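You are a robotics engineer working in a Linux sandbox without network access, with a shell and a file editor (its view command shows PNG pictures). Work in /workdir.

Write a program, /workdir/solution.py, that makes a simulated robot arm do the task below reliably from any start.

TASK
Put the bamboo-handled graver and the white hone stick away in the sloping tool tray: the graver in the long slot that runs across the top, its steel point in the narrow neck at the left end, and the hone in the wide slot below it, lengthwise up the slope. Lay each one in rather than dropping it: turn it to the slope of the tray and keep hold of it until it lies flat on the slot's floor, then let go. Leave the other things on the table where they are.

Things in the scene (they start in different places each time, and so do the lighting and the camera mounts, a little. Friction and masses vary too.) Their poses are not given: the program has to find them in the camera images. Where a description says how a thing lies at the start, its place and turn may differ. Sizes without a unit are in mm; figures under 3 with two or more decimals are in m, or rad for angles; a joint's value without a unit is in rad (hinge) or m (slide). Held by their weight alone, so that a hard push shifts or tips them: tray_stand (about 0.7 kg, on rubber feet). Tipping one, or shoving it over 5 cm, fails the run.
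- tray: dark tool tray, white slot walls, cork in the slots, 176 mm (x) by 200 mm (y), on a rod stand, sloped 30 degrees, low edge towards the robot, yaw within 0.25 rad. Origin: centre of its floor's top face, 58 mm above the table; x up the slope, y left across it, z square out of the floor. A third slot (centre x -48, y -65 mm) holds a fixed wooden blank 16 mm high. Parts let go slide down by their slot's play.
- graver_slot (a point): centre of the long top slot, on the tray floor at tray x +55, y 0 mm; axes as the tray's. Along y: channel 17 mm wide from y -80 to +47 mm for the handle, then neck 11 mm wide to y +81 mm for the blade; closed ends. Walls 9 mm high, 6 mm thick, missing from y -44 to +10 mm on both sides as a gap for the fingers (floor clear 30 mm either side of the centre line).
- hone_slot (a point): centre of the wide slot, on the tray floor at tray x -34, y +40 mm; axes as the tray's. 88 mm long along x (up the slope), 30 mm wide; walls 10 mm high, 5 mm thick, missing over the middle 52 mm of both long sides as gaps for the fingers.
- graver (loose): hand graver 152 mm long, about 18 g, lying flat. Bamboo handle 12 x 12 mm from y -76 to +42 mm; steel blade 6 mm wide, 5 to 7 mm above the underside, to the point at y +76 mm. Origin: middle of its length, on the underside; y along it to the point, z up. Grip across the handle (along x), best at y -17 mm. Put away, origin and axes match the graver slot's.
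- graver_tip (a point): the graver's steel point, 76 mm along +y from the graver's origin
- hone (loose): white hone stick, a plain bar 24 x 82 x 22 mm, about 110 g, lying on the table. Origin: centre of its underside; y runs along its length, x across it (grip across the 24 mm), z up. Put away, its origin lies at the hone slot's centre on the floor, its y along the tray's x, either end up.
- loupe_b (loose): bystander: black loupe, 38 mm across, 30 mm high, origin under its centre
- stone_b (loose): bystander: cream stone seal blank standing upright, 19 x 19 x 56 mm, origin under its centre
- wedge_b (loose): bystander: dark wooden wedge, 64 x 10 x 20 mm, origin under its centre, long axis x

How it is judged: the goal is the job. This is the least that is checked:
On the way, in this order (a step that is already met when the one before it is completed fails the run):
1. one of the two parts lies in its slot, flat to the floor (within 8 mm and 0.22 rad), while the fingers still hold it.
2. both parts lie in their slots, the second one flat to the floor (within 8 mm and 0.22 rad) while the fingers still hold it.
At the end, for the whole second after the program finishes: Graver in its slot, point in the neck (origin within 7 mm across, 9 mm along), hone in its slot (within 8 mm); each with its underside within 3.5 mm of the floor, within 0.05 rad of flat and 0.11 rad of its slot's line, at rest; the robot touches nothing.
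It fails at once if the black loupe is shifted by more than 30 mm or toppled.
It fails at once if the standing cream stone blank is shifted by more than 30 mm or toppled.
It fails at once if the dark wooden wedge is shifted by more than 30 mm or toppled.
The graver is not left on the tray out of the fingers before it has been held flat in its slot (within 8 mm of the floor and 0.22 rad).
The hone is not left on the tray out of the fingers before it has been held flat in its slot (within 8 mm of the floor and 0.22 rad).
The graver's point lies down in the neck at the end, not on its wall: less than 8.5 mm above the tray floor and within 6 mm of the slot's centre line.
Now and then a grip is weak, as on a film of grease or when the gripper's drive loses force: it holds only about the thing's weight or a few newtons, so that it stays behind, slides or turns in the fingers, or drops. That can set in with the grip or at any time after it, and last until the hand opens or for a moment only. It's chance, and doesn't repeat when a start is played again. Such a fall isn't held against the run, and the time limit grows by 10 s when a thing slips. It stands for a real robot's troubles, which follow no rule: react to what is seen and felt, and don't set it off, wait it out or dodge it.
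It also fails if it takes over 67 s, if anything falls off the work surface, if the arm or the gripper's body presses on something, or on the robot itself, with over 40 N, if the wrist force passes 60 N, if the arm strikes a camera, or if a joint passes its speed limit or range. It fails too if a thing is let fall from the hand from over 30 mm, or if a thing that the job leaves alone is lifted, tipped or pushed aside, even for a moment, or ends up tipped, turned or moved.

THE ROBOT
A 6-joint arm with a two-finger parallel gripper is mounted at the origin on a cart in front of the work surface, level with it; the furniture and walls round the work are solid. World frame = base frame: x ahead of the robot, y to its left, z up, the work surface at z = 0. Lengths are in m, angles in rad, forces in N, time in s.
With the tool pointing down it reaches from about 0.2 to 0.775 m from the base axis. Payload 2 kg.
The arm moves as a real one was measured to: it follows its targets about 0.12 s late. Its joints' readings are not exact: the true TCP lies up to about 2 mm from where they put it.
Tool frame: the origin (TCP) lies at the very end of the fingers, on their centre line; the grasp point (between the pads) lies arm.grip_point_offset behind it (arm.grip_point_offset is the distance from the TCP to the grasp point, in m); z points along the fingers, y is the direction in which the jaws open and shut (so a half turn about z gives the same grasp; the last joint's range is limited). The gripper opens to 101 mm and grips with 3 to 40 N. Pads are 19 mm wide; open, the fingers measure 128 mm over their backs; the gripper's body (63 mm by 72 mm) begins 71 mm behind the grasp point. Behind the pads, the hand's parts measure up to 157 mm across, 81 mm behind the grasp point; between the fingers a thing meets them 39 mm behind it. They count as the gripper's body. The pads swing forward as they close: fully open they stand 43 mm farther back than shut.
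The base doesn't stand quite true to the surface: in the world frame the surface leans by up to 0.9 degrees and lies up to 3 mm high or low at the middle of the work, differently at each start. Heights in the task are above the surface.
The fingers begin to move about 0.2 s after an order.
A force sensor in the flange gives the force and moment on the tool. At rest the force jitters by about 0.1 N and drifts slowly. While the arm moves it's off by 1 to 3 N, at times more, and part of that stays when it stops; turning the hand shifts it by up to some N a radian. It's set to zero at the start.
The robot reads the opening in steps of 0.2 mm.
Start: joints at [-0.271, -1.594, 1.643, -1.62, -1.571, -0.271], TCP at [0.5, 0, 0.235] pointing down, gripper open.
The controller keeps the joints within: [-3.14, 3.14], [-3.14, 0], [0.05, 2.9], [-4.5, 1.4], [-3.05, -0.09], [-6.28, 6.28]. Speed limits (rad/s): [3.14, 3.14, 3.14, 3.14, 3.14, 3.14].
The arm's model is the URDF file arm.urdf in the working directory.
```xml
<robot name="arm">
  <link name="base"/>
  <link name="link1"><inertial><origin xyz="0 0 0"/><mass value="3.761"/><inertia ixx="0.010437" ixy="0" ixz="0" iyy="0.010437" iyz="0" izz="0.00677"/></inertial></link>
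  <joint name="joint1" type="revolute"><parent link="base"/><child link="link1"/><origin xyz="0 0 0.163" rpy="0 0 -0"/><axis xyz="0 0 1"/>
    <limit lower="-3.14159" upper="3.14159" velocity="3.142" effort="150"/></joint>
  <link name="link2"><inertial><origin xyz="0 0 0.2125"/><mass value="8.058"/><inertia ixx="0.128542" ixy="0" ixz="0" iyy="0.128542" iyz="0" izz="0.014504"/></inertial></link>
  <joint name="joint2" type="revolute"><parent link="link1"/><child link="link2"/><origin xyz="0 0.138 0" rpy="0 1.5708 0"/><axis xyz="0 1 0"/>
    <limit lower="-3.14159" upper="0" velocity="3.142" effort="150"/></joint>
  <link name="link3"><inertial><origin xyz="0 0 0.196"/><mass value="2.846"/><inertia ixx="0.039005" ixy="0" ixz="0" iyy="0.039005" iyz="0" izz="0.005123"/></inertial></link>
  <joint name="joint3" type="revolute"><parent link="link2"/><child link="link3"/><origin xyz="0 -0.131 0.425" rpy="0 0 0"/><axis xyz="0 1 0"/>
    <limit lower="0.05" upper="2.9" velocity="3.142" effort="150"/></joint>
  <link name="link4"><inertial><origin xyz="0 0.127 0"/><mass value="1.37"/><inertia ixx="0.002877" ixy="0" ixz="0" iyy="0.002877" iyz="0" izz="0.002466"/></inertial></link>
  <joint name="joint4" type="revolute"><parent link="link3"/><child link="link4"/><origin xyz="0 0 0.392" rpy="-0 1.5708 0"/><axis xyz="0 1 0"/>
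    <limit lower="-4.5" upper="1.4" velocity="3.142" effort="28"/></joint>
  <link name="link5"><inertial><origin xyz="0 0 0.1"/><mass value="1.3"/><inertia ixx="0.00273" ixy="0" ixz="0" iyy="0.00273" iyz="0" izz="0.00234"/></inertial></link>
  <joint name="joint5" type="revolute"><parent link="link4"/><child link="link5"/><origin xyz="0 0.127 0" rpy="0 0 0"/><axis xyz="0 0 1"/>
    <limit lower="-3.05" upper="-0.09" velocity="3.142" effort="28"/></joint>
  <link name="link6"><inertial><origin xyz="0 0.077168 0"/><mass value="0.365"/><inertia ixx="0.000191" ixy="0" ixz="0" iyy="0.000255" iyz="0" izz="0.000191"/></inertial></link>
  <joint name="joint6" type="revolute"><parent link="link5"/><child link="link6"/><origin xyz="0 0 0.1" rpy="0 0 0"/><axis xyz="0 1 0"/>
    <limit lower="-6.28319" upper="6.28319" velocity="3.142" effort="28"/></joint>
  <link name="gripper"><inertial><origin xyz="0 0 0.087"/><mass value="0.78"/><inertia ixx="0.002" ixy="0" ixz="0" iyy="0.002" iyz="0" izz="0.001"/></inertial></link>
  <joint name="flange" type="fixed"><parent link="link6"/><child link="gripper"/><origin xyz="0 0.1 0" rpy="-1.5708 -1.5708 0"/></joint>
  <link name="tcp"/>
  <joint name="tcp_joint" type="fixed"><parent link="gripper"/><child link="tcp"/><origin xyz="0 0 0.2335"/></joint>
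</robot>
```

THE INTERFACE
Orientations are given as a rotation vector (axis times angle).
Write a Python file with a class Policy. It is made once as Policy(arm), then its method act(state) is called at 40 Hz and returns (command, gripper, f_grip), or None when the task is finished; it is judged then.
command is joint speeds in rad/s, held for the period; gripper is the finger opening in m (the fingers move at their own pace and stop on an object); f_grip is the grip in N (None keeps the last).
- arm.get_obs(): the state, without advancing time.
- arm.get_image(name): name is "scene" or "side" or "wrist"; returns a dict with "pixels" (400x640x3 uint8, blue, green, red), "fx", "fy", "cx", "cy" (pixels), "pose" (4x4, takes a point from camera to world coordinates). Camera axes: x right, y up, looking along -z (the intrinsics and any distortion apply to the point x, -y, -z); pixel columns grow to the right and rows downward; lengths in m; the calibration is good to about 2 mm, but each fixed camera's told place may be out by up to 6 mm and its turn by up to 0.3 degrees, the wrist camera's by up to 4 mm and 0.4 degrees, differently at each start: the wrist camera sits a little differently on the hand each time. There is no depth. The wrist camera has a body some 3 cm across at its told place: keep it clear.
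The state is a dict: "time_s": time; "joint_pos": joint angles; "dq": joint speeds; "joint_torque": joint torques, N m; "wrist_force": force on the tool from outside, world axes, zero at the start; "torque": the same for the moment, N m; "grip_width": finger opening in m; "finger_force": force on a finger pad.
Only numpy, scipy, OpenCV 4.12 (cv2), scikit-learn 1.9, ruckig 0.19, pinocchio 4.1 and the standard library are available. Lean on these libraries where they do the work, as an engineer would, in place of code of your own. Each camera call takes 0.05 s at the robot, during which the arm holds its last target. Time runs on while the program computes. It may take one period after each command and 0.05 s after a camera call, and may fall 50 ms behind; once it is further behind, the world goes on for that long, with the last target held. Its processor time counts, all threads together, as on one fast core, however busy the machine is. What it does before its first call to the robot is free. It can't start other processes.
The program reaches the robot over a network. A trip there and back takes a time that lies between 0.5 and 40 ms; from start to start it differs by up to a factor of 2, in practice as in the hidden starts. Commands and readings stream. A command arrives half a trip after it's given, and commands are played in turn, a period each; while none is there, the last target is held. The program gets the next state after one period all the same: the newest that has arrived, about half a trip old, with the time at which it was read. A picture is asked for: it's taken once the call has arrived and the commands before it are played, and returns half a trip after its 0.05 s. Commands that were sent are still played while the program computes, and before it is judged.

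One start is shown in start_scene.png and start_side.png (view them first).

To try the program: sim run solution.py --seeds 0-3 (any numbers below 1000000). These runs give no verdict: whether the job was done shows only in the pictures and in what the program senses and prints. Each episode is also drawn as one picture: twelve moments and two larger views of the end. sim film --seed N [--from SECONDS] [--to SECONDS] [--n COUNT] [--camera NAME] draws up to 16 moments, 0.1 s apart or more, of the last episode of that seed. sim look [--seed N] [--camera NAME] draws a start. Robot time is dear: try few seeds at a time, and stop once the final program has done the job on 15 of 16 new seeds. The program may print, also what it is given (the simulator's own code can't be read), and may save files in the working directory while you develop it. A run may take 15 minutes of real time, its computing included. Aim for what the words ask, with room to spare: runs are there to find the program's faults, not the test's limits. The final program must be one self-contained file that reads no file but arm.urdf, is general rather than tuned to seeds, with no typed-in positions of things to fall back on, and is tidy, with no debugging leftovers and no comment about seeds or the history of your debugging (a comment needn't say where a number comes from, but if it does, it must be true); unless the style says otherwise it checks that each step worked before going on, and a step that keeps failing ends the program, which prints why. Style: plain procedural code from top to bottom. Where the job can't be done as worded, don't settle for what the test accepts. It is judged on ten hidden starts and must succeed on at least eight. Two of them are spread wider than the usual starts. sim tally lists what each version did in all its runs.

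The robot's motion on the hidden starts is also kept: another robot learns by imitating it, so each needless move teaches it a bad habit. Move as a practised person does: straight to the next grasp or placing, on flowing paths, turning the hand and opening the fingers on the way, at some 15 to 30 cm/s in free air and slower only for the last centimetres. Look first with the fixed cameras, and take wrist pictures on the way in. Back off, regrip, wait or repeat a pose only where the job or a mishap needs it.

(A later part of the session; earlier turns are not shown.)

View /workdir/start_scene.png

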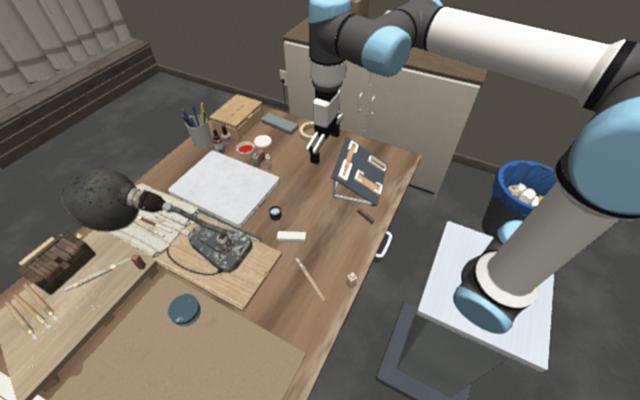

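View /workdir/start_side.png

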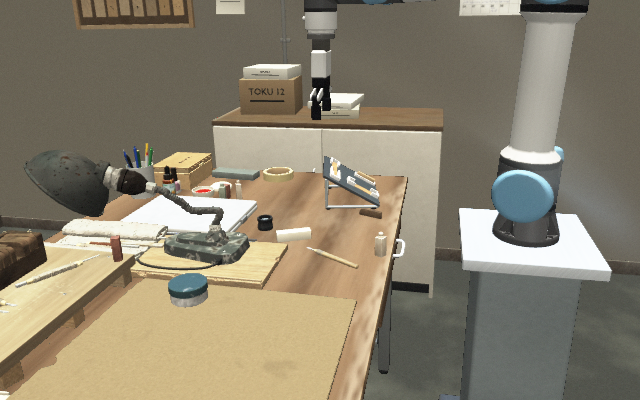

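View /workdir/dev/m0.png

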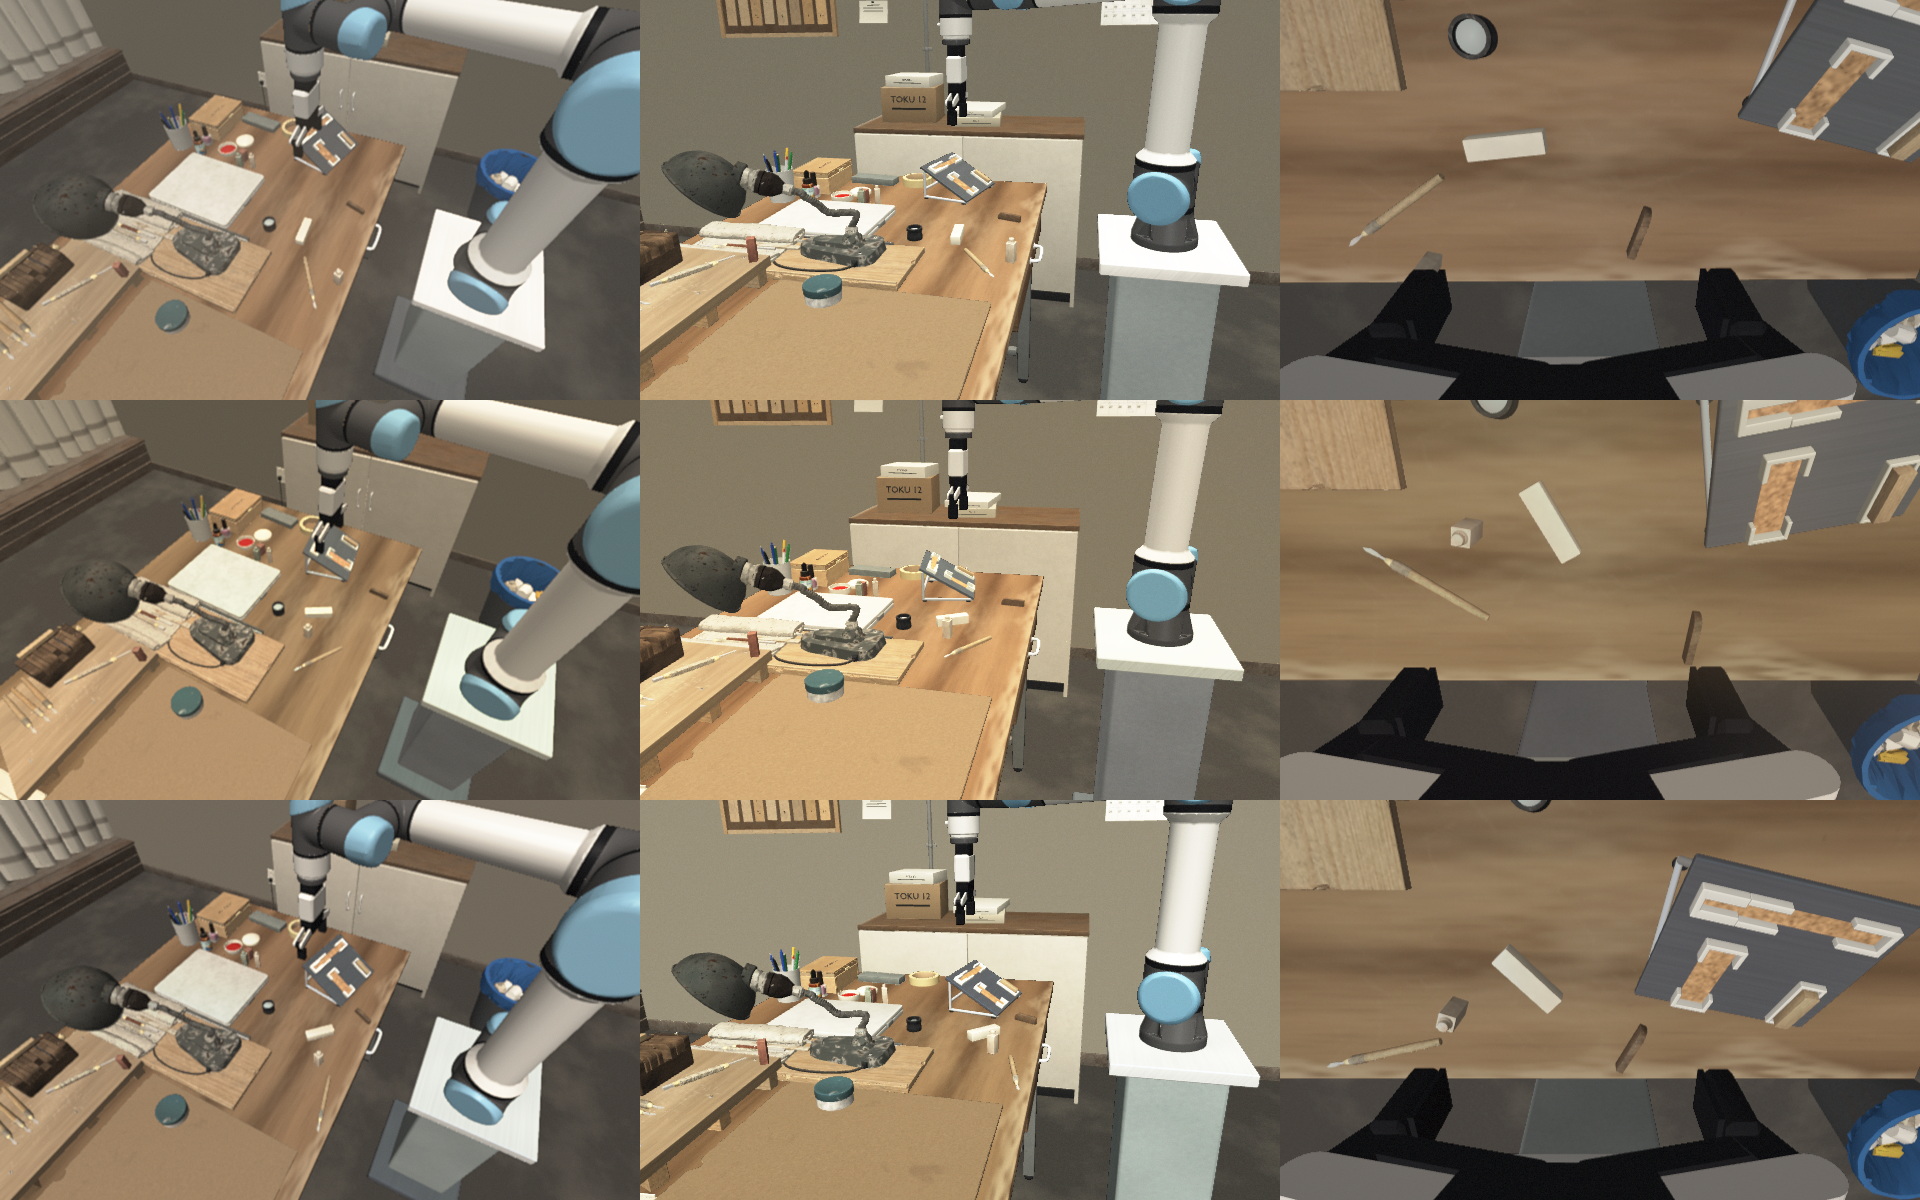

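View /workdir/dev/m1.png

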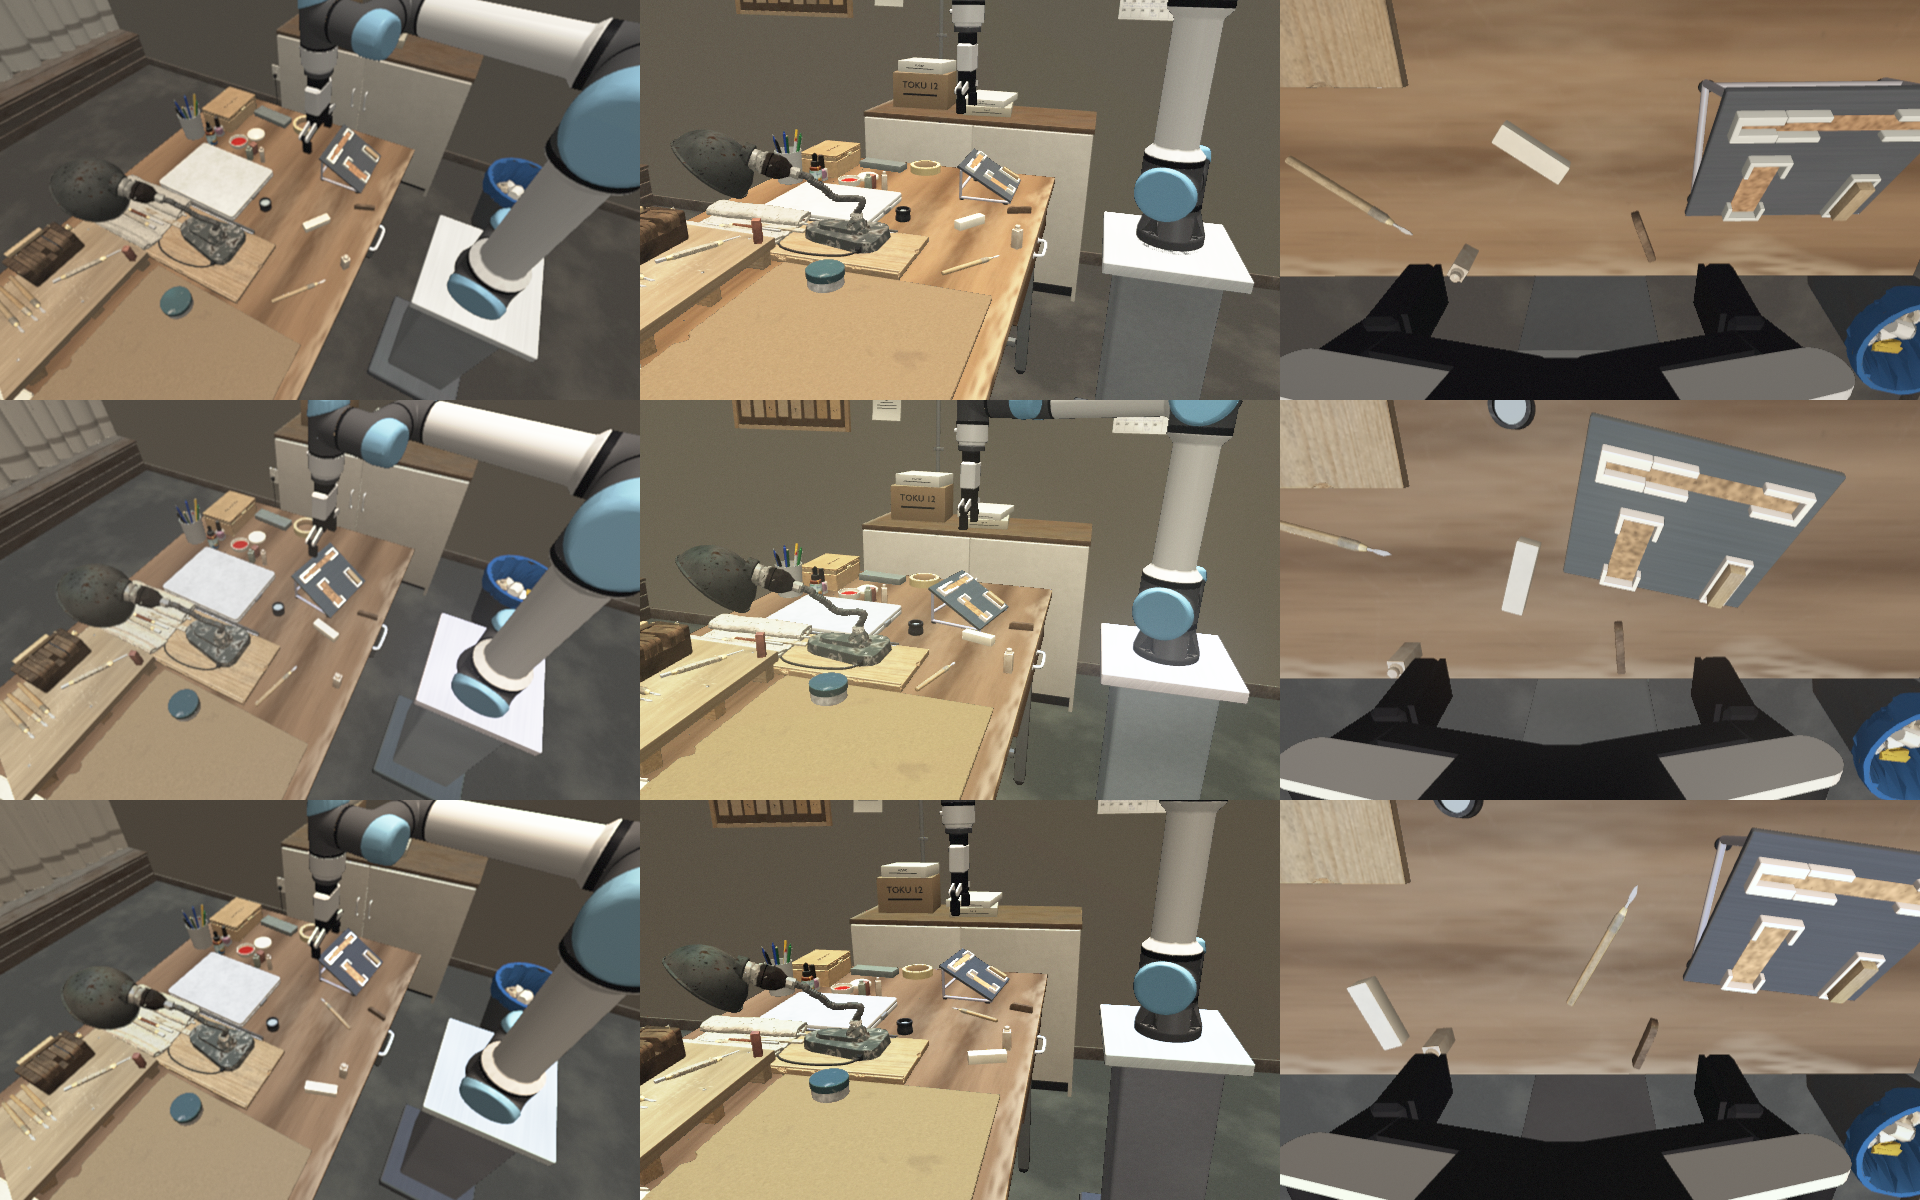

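```bash
cd /workdir; cat > dev/probe0.py <<'E'
import numpy as np, pickle, time, os
class Policy:
    def __init__(s, arm):
        s.arm=arm
    def act(s, st):
        a=s.arm
        print([x for x in dir(a) if not x.startswith('_')], a.grip_point_offset)
        print(st)
        d={n:a.get_image(n) for n in ('scene','side','wrist')}
        for n in d: print(n,{k:v for k,v in d[n].items() if k!='pixels'})
        d['state']=st
        k=len([f for f in os.listdir('dev') if f.startswith('start_')])
        pickle.dump(d,open(f'dev/start_{time.time():.3f}.pkl','wb'))
        print(a.get_obs()['time_s'])
        return None
E
time sim run dev/probe0.py --seeds 0; ls dev pics
```

```text
seed 0: ran (1.46 s)
  peaks (forces smoothed over 0.04 s; joint_speed as a share of its limit): {'wrist_N': 0.02, 'joint_speed': 0.0}
  printed:
    ['MotionError', 'get_image', 'get_obs', 'grip_point_offset'] 0.015
    {'time_s': 0.0, 'joint_pos': array([-0.271296, -1.5939  ,  1.6434  , -1.6203  , -1.5708  , -0.271308]), 'dq': array([ 0.00057242, -0.00057274, -0.00159745, -0.00024341, -0.00140795,
            0.00010248]), 'joint_torque': array([-1.87490686e-01, -2.13075867e+01, -2.25075626e+01, -2.43099560e+00,
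           -1.89057632e-02,  1.29205554e-02]), 'wrist_force': array([0., 0., 0.]), 'torque': array([-2.99880770e-05, -4.21941824e-04,  2.55236997e-04]), 'finger_force': 0.0, 'grip_width': 0.1008}
    scene {'fx': 334.3564565818278, 'fy': 334.3564565818278, 'cx': 314.3190541311666, 'cy': 196.09263067625415, 'pose': array([[-0.91723539,  0.28960921, -0.27350639,  0.21524475],
           [-0.39789108, -0.69888809,  0.5943384 ,  0.57643353],
           [-0.01902449,  0.65397396,  0.75627781,  0.81225421],
           [ 0.        ,  0.        ,  0.        ,  1.        ]])}
    side {'fx': 524.6093272967721, 'fy': 524.6093272967721, 'cx': 320.58202661906785, 'cy': 193.58064561597496, 'pose': array([[-0.97409957,  0.05857921, -0.21839985,  0.20323692],
           [-0.22561823, -0.31606973,  0.9215185 ,  1.23234463],
           [-0.01504776,  0.94692576,  0.32109992,  0.50921337],
           [ 0.        ,  0.        ,  0.        ,  1.        ]])}
    wrist {'fx': 384.81584710831663, 'fy': 384.81584710831663, 'cx': 316.40963507364796, 'cy': 202.7722091862293, 'pose': array([[ 2.03410122e-04,  9.12857792e-01,  4.08277614e-01,
             5.93857553e-01],
           [-9.99999784e-01,  4.40576816e-04, -4.86859664e-04,
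            -9.99337919e-03],
           [-6.24311289e-04, -4.08277427e-01,  9.12857685e-01,
             4.09383251e-01],
           [ 0.00000000e+00,  0.00000000e+00,  0.00000000e+00,
             1.00000000e+00]])}
    0.1583
1 run
dev:
m0.png
m1.png
probe0.py
start_1799213975.217.pkl

pics:
look_1.png
look_10.png
look_11.png
look_12.png
look_13.png
look_14.png
look_15.png
look_16.png
look_17.png
look_18.png
look_2.png
look_3.png
look_4.png
look_5.png
look_6.png
look_7.png
look_8.png
look_9.png

real	0m1.528s
user	0m0.024s
sys	0m0.000s
```

```bash
cd /workdir; sed -i '/print/d' dev/probe0.py; sim run dev/probe0.py --seeds 1-19 | grep -c ran; cd dev; i=0; for f in $(ls start_1*.pkl | sort); do mv $f s$i.pkl; i=$((i+1)); done
cat > chk.py <<'E'
import pickle,numpy as np,cv2,pinocchio as pin
np.set_printoptions(precision=4,suppress=True,linewidth=170)
m=pin.buildModelFromUrdf('../arm.urdf');dd=m.createData();fid=m.getFrameId('tcp')
for i in range(20):
    d=pickle.load(open(f's{i}.pkl','rb'))
    pin.framesForwardKinematics(m,dd,d['state']['joint_pos']);T=dd.oMf[fid].homogeneous
    C=np.linalg.inv(T)@d['wrist']['pose'];w=d['wrist']
    diffs=[np.abs(cv2.imread(f'../pics/look_{3*k+3}.png').astype(int)-w['pixels']).mean() for k in range(6)]
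    print(i,C[:3,3],pin.log3(C[:3,:3]),np.array([w['fx'],w['fy'],w['cx'],w['cy']]),d['scene']['pose'][:3,3],round(d['scene']['fx']),np.argmin(diffs),round(min(diffs),1))
print(T,C)
E
python chk.py
```

```text
19
0 [ 0.0939  0.01   -0.1744] [1.99   1.9893 0.4252] [384.8158 384.8158 316.4096 202.7722] [0.2152 0.5764 0.8123] 334 0 1.0
1 [ 0.0939  0.01   -0.1744] [1.99   1.9893 0.4252] [384.8158 384.8158 316.4096 202.7722] [0.2078 0.5911 0.8135] 334 3 0.9
2 [ 0.0939  0.01   -0.1744] [1.99   1.9893 0.4252] [384.8158 384.8158 316.4096 202.7722] [0.2082 0.5744 0.8179] 334 2 1.0
3 [ 0.0939  0.01   -0.1744] [1.99   1.9893 0.4252] [384.8158 384.8158 316.4096 202.7722] [0.2413 0.6022 0.8102] 334 1 0.9
4 [ 0.0939  0.01   -0.1744] [1.99   1.9893 0.4252] [384.8158 384.8158 316.4096 202.7722] [0.2332 0.6082 0.8327] 334 4 0.8
5 [ 0.0939  0.01   -0.1744] [1.99   1.9893 0.4252] [384.8158 384.8158 316.4096 202.7722] [0.2203 0.6008 0.8141] 334 5 0.9
6 [ 0.0939  0.01   -0.1744] [1.99   1.9893 0.4252] [384.8158 384.8158 316.4096 202.7722] [0.2416 0.6095 0.8376] 334 1 17.4
7 [ 0.0939  0.01   -0.1744] [1.99   1.9893 0.4252] [384.8158 384.8158 316.4096 202.7722] [0.1962 0.58   0.8093] 334 3 14.7
8 [ 0.0939  0.01   -0.1744] [1.99   1.9893 0.4252] [384.8158 384.8158 316.4096 202.7722] [0.2042 0.6013 0.8264] 334 2 15.3
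9 [ 0.0939  0.01   -0.1744] [1.99   1.9893 0.4252] [384.8158 384.8158 316.4096 202.7722] [0.2203 0.6194 0.8037] 334 1 15.4
10 [ 0.0939  0.01   -0.1744] [1.99   1.9893 0.4252] [384.8158 384.8158 316.4096 202.7722] [0.2101 0.5998 0.8116] 334 0 11.7
11 [ 0.0939  0.01   -0.1744] [1.99   1.9893 0.4252] [384.8158 384.8158 316.4096 202.7722] [0.2226 0.6046 0.8139] 334 3 17.4
12 [ 0.0939  0.01   -0.1744] [1.99   1.9893 0.4252] [384.8158 384.8158 316.4096 202.7722] [0.1975 0.611  0.8183] 334 1 17.5
13 [ 0.0939  0.01   -0.1744] [1.99   1.9893 0.4252] [384.8158 384.8158 316.4096 202.7722] [0.2276 0.5963 0.8118] 334 1 14.6
14 [ 0.0939  0.01   -0.1744] [1.99   1.9893 0.4252] [384.8158 384.8158 316.4096 202.7722] [0.2151 0.6033 0.7981] 334 0 12.2
15 [ 0.0939  0.01   -0.1744] [1.99   1.9893 0.4252] [384.8158 384.8158 316.4096 202.7722] [0.2129 0.5827 0.8211] 334 1 13.4
16 [ 0.0939  0.01   -0.1744] [1.99   1.9893 0.4252] [384.8158 384.8158 316.4096 202.7722] [0.2204 0.5804 0.8161] 334 3 15.2
17 [ 0.0939  0.01   -0.1744] [1.99   1.9893 0.4252] [384.8158 384.8158 316.4096 202.7722] [0.2125 0.5722 0.8229] 334 3 14.0
18 [ 0.0939  0.01   -0.1744] [1.99   1.9893 0.4252] [384.8158 384.8158 316.4096 202.7722] [0.2114 0.5938 0.8247] 334 0 12.6
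Traceback (most recent call last):
  File "/workdir/dev/chk.py", line 5, in <module>
    d=pickle.load(open(f's{i}.pkl','rb'))
                  ~~~~^^^^^^^^^^^^^^^^^^
FileNotFoundError: [Errno 2] No such file or directory: 's19.pkl'
```

```bash
cd /workdir/dev; cat > ortho.py <<'E'
import pickle,numpy as np,cv2
def proj(im,P):
    T=im['pose'];c=(P-T[:3,3])@T[:3,:3]
    return np.stack([im['cx']+im['fx']*c[...,0]/-c[...,2],im['cy']-im['fy']*c[...,1]/-c[...,2]],-1)
xs=np.arange(0.75,0.22,-0.0015);ys=np.arange(0.45,-0.45,-0.0015)
X,Y=np.meshgrid(xs,ys,indexing='ij');P=np.stack([X,Y,0*X+.008],-1)
rows=[]
for i in range(6,10):
    d=pickle.load(open(f's{i}.pkl','rb'))
    rows.append(np.hstack([cv2.remap(d[n]['pixels'],proj(d[n],P).astype('f4'),None,cv2.INTER_CUBIC) for n in('scene','side','wrist')]))
cv2.imwrite('o.png',np.vstack(rows))
ims=[pickle.load(open(f's{i}.pkl','rb'))['wrist']['pixels'] for i in range(6,18)]
cv2.imwrite('w.png',np.vstack([np.hstack(ims[3*k:3*k+3]) for k in range(4)]))
E
python ortho.py
```

View /workdir/dev/o.png

View /workdir/dev/w.png

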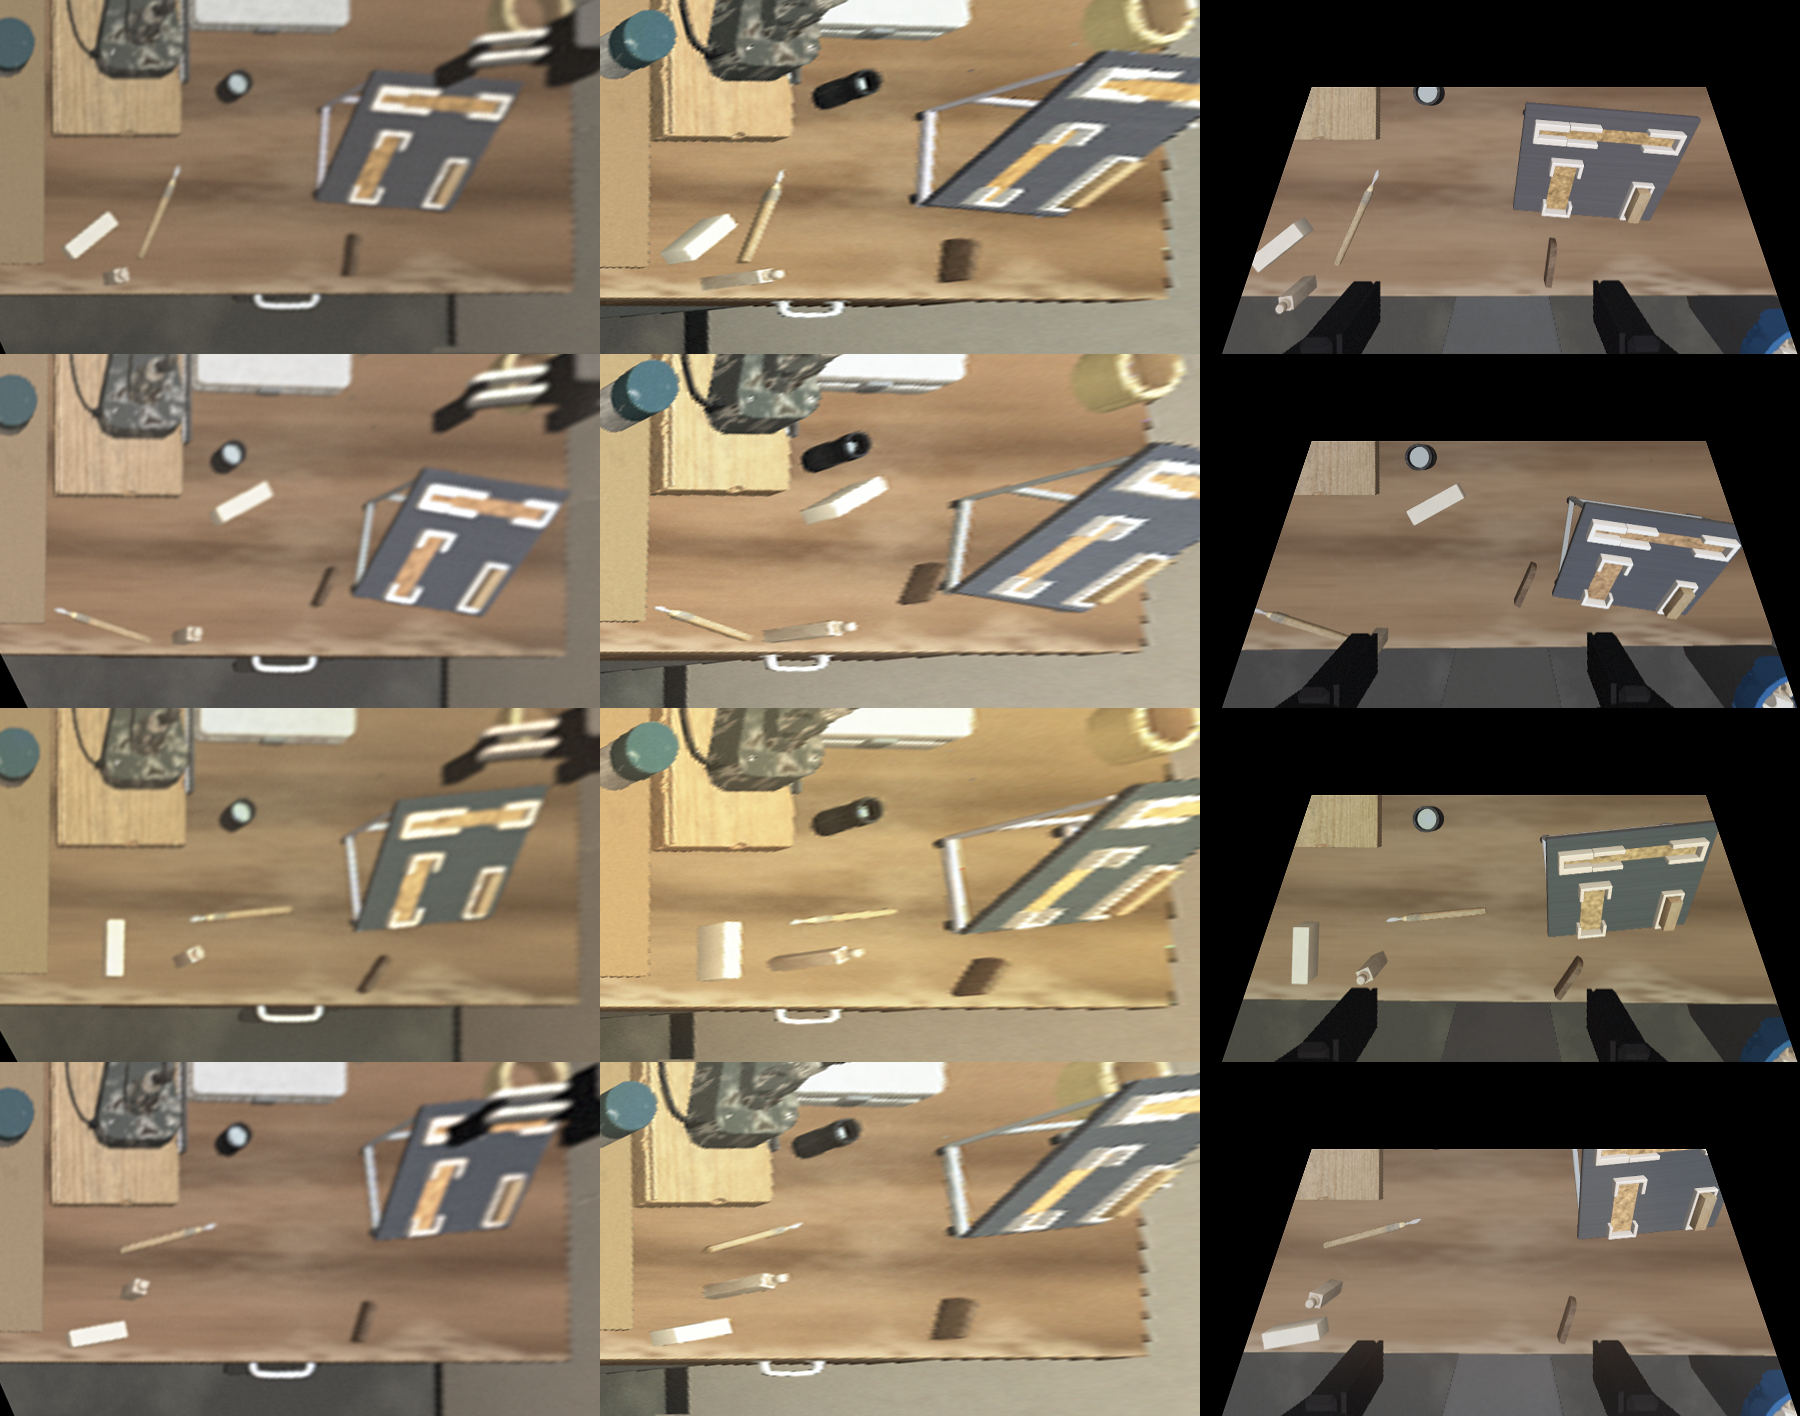

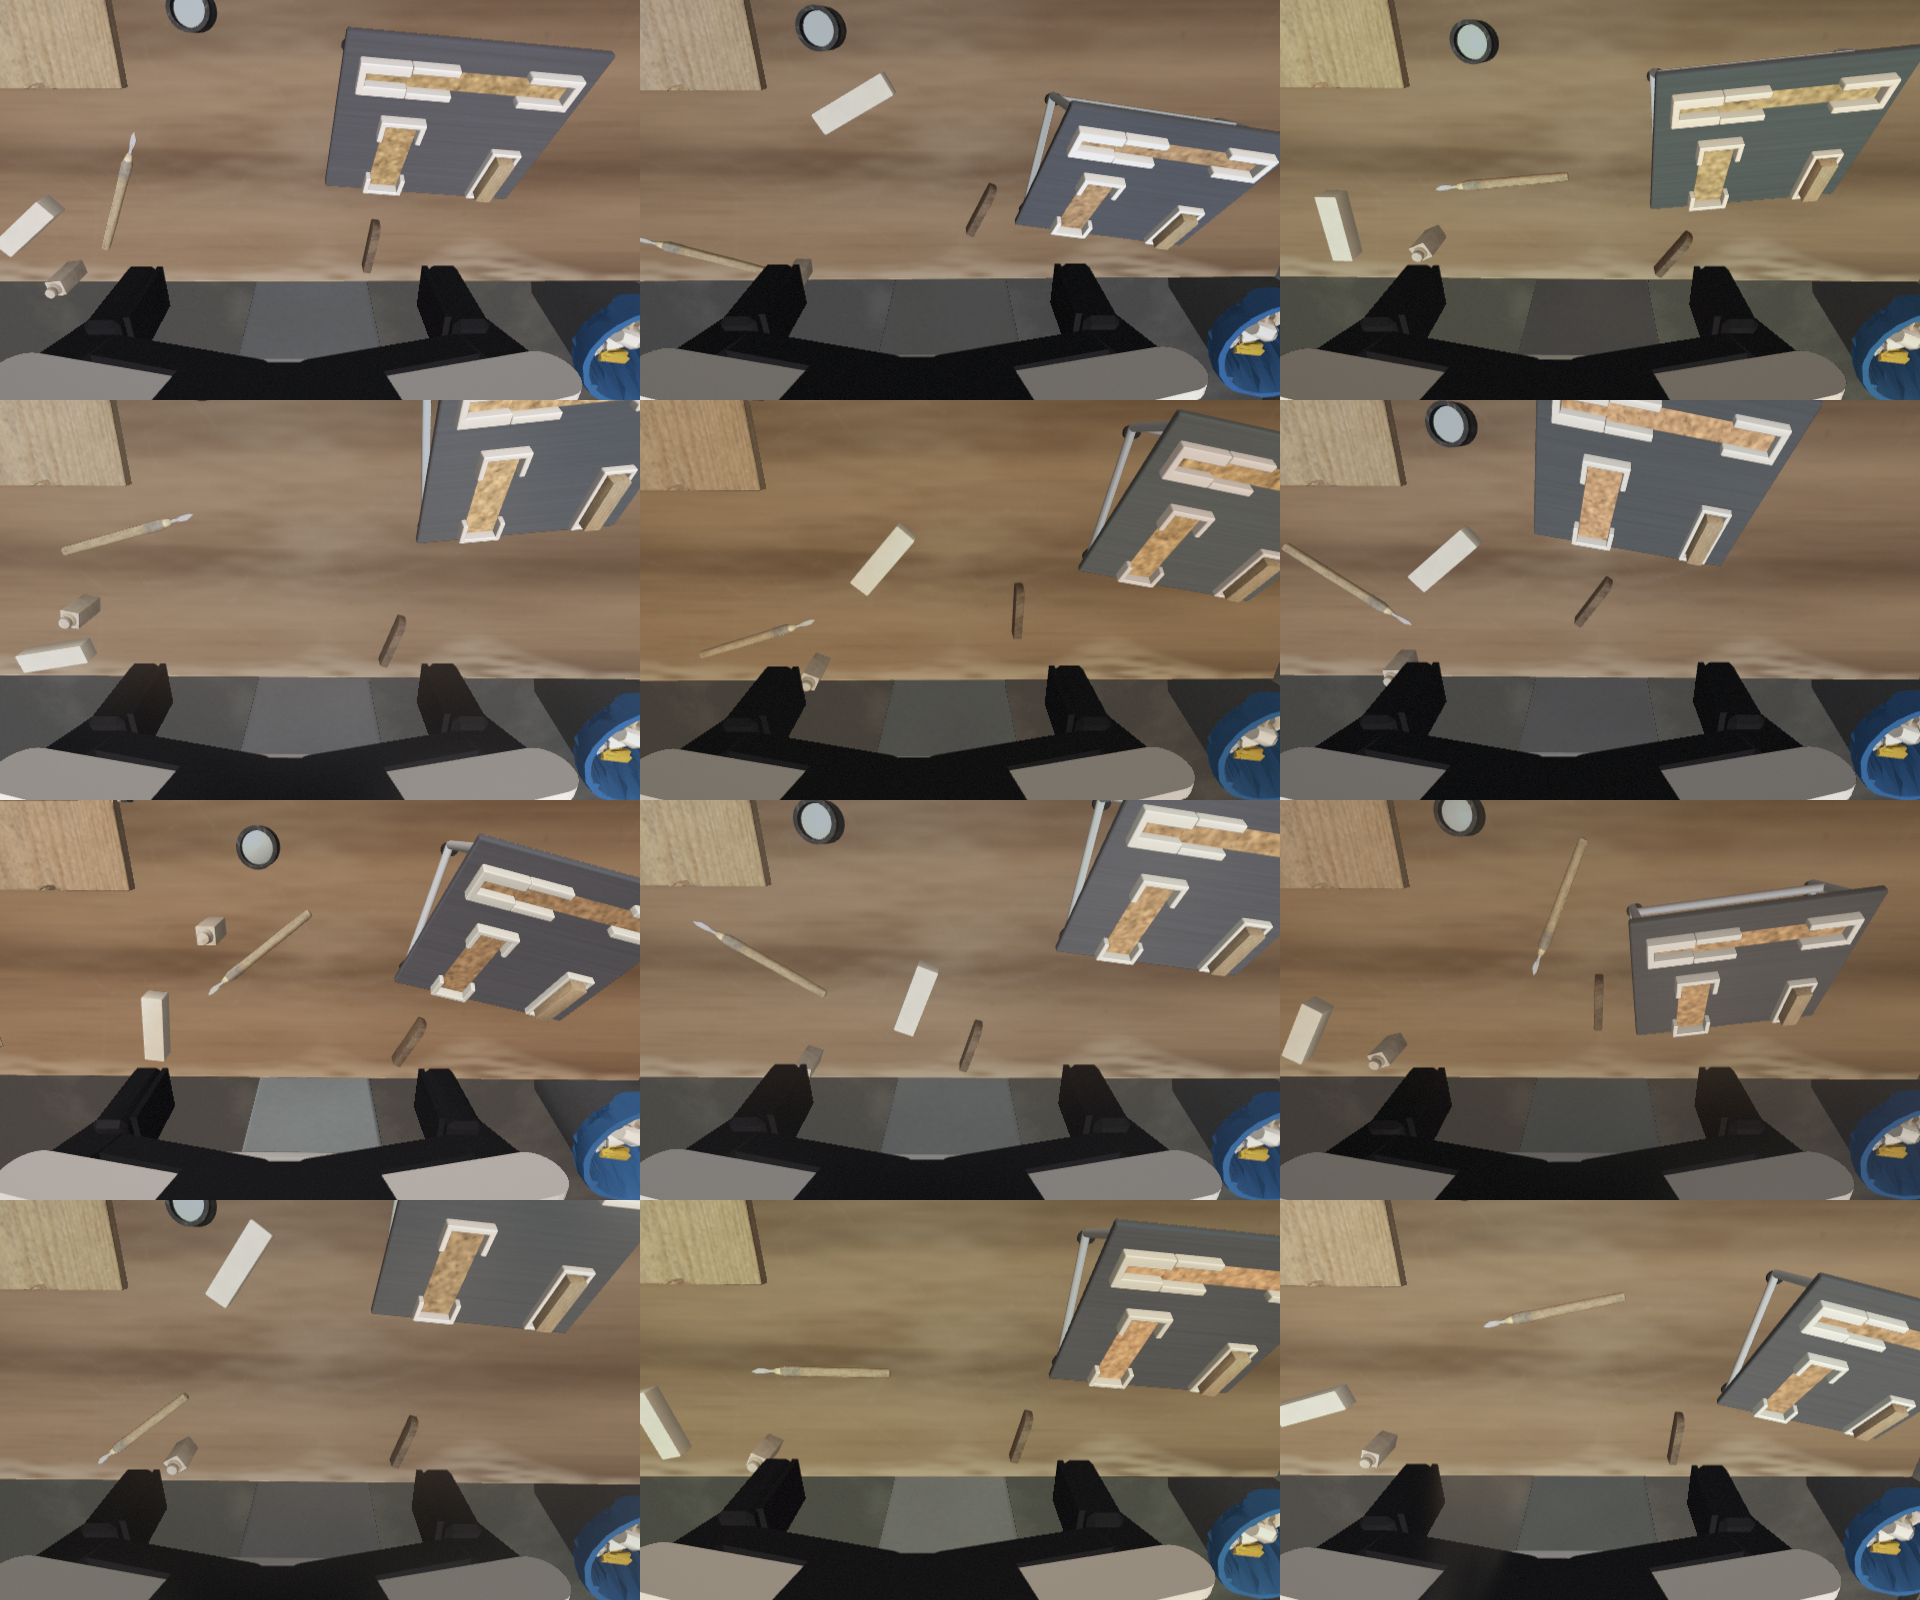

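```bash
cd /workdir/dev; python -c "
import pickle,cv2,numpy as np
o=[]
for i in (12,8):
  p=pickle.load(open(f's{i}.pkl','rb'))['wrist']['pixels'][245:400]
  p=(255*(p/255.)**.45).astype('u1')
  o.append(cv2.resize(p,None,fx=3,fy=3,interpolation=cv2.INTER_CUBIC))
p=pickle.load(open(f's0.pkl','rb'))
a=cv2.resize(p['side']['pixels'][20:140,260:380],None,fx=5,fy=5,interpolation=cv2.INTER_CUBIC)
b=cv2.resize(p['scene']['pixels'][50:170,250:370],None,fx=5,fy=5,interpolation=cv2.INTER_CUBIC)
o.append(np.hstack([a,b,np.zeros((600,720,3),'u1')]))
cv2.imwrite('z.png',np.vstack(o))"
```

View /workdir/dev/z.png

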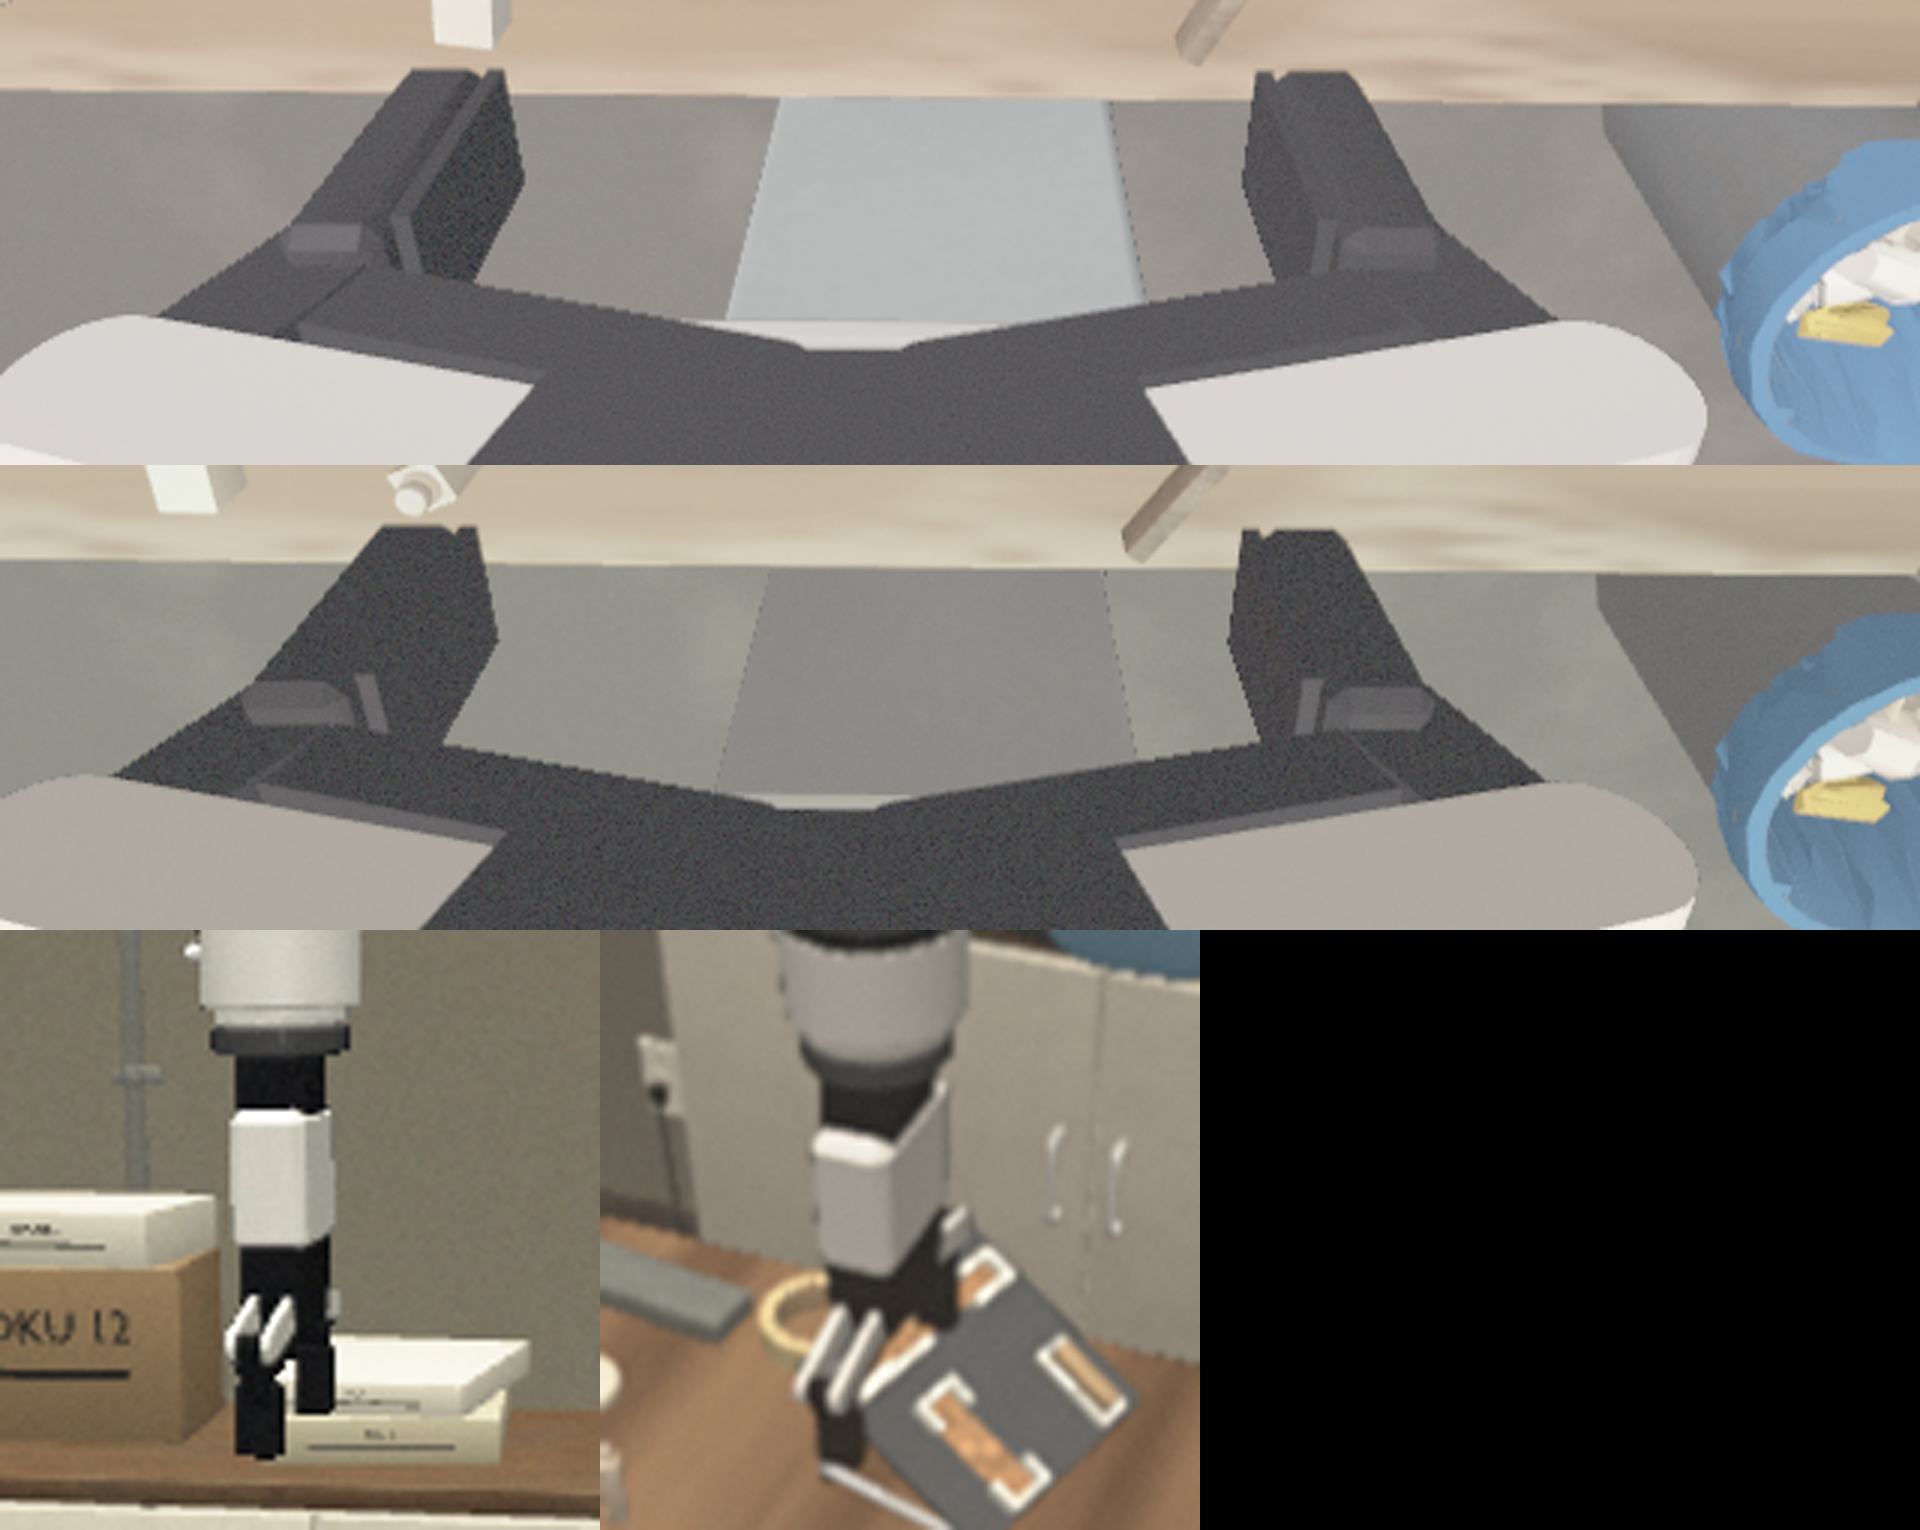

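```bash
cd /workdir/dev; cat > coarse.py <<'E'
import numpy as np, cv2
from scipy.spatial.transform import Rotation
cv2.setNumThreads(1)
def pose(p=(0,0,0), r=(0,0,0)):
    T=np.eye(4);T[:3,:3]=cv2.Rodrigues(np.array(r,float))[0];T[:3,3]=p;return T
def apply(T,P): return P@T[:3,:3].T+T[:3,3]
def project(im,P):
    T=im['pose'];c=(P-T[:3,3])@T[:3,:3]
    return np.stack([im['cx']+im['fx']*c[...,0]/-c[...,2],im['cy']-im['fy']*c[...,1]/-c[...,2]],-1)
def sample(img,uv,border=cv2.BORDER_REPLICATE):
    return cv2.remap(img,uv.astype('f4'),None,cv2.INTER_LINEAR,borderMode=border)
def tray_pose(x,y,yaw): return pose((x,y,.058),(0,0,yaw))@pose(r=(0,-np.pi/6,0))
def find_tray(ims):
    white=[(55+s*10,y,9) for s in(-1,1) for y in(-75,-55,20,40,60,78)]+[(55,-83,9),(55,84,9)]
    white+=[(-34+s*46,y,10) for s in(-1,1) for y in(28,40,52)]+[(-34+s*35,40+t*17,10) for s in(-1,1) for t in(-1,1)]
    dark=[(x,y,0) for x in(-75,-45,-15,15) for y in(-25,-5,85)]+[(25,y,0) for y in(-85,-55,10,70)]+[(80,-20,0),(-34,72,0),(-34,8,0)]
    P=np.array(white+dark)/1000;w=np.r_[np.ones(len(white)),np.zeros(len(dark))];w-=w.mean();w/=np.linalg.norm(w)
    g=np.stack(np.meshgrid(np.arange(.3,.7,.006),np.arange(-.42,.42,.006),[0]),-1).reshape(-1,3).astype('f4')
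    best=(-9,)
    grays=[cv2.GaussianBlur(im['pixels'].min(2).astype('f4'),(0,0),1.2) for im in ims]
    for yaw in np.arange(-.4,.41,.1):
        Q=g[:,None]+apply(tray_pose(0,0,yaw),P).astype('f4');sc=0
        for im,gr in zip(ims,grays):
            v=sample(gr,project(im,Q));sc=sc+(v@w)/(v.std(1)*np.sqrt(len(w))+60)
        k=sc.argmax();best=max(best,(sc[k]/len(ims),*g[k,:2],yaw))
    return best
def find_bar(ims,height,length,width,avoid):
    c=.002;xs=np.arange(.26,.66,c);ys=np.arange(-.40,.42,c)
    G=np.stack(np.meshgrid(xs,ys,[height],indexing='ij'),-1)[:,:,0]
    O=[np.log(sample(im['pixels'][...,1].astype('f4'),project(im,G))+10) for im in ims]
    out=[]
    for a in np.arange(0,np.pi,np.pi/40):
        d=np.array([np.cos(a),np.sin(a)]);n=np.array([-d[1],d[0]]);tot=0
        for o in O:
            def sh(m,v): return cv2.warpAffine(m,np.array([[1,0,v[1]/c],[0,1,v[0]/c]]),m.shape[::-1],flags=cv2.WARP_INVERSE_MAP|cv2.INTER_NEAREST,borderMode=cv2.BORDER_REPLICATE)
            r=o-np.maximum(sh(o,n*(width/2+.006)),sh(o,-n*(width/2+.006)))
            tot=tot+r
    return out
if __name__=='__main__':
    import pickle,time
    for i in range(19):
        d=pickle.load(open(f's{i}.pkl','rb'));t=time.time()
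        print(i,np.round(find_tray([d['scene'],d['side']]),3),time.time()-t)
E
python coarse.py
cat > mot.py <<'E'
import numpy as np, pinocchio as pin, cv2
DT=.025
M=pin.buildModelFromUrdf('arm.urdf');D=M.createData();F=M.getFrameId('tcp')
def fk(q):
    pin.framesForwardKinematics(M,D,q);return D.oMf[F].homogeneous.copy()
def ik(T,q):
    for _ in range(3):
        C=fk(q);e=np.r_[T[:3,3]-C[:3,3],pin.log3(T[:3,:3]@C[:3,:3].T)]
        q=q+np.linalg.solve(pin.computeFrameJacobian(M,D,q,F,pin.LOCAL_WORLD_ALIGNED),e)
    return q
def hand(c):
    T=np.eye(4);T[:3,3]=c[:3];T[:3,:3]=pin.exp3(np.array([c[3],c[4],0.]))@pin.exp3(np.array([0,0,c[5]]))@np.diag([1.,-1,-1]);return T
E
cd ..; python -c "
import sys;sys.path.insert(0,'dev')
from mot import *;print(fk(np.array([-0.271296, -1.5939  ,  1.6434  , -1.6203  , -1.5708  , -0.271308])).round(3))"
```

```text
0 [ 0.592  0.558 -0.258 -0.2  ] 0.22994613647460938
1 [ 0.734  0.474 -0.21  -0.   ] 0.20481276512145996
2 [ 0.715  0.48  -0.144 -0.2  ] 0.20259499549865723
3 [ 0.425  0.648  0.15  -0.4  ] 0.19748258590698242
4 [ 0.801  0.51  -0.09  -0.2  ] 0.19211554527282715
5 [ 0.779  0.504 -0.21  -0.1  ] 0.192429780960083
6 [ 0.739  0.51  -0.126 -0.1  ] 0.19616222381591797
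7 [ 0.774  0.45  -0.18  -0.1  ] 0.19937777519226074
8 [ 0.768  0.498 -0.174  0.1  ] 0.19710946083068848
9 [ 0.539  0.57  -0.186  0.1  ] 0.1957380771636963
10 [ 0.721  0.51  -0.246 -0.2  ] 0.19088101387023926
11 [ 0.719  0.552 -0.06  -0.2  ] 0.18976902961730957
12 [ 0.633  0.498 -0.204 -0.3  ] 0.19191718101501465
13 [ 0.646  0.534 -0.222 -0.1  ] 0.19176483154296875
14 [ 0.78   0.468 -0.138  0.1  ] 0.19154071807861328
15 [ 0.497  0.6   -0.162  0.1  ] 0.19222617149353027
16 [ 0.719  0.516 -0.216 -0.1  ] 0.19971847534179688
17 [ 0.73   0.468 -0.252 -0.2  ] 0.19941186904907227
18 [ 0.764  0.468 -0.198 -0.2  ] 0.20268988609313965
[[ 1.     0.    -0.     0.5  ]
 [ 0.    -1.    -0.     0.   ]
 [-0.     0.    -1.     0.235]
 [ 0.     0.     0.     1.   ]]
```

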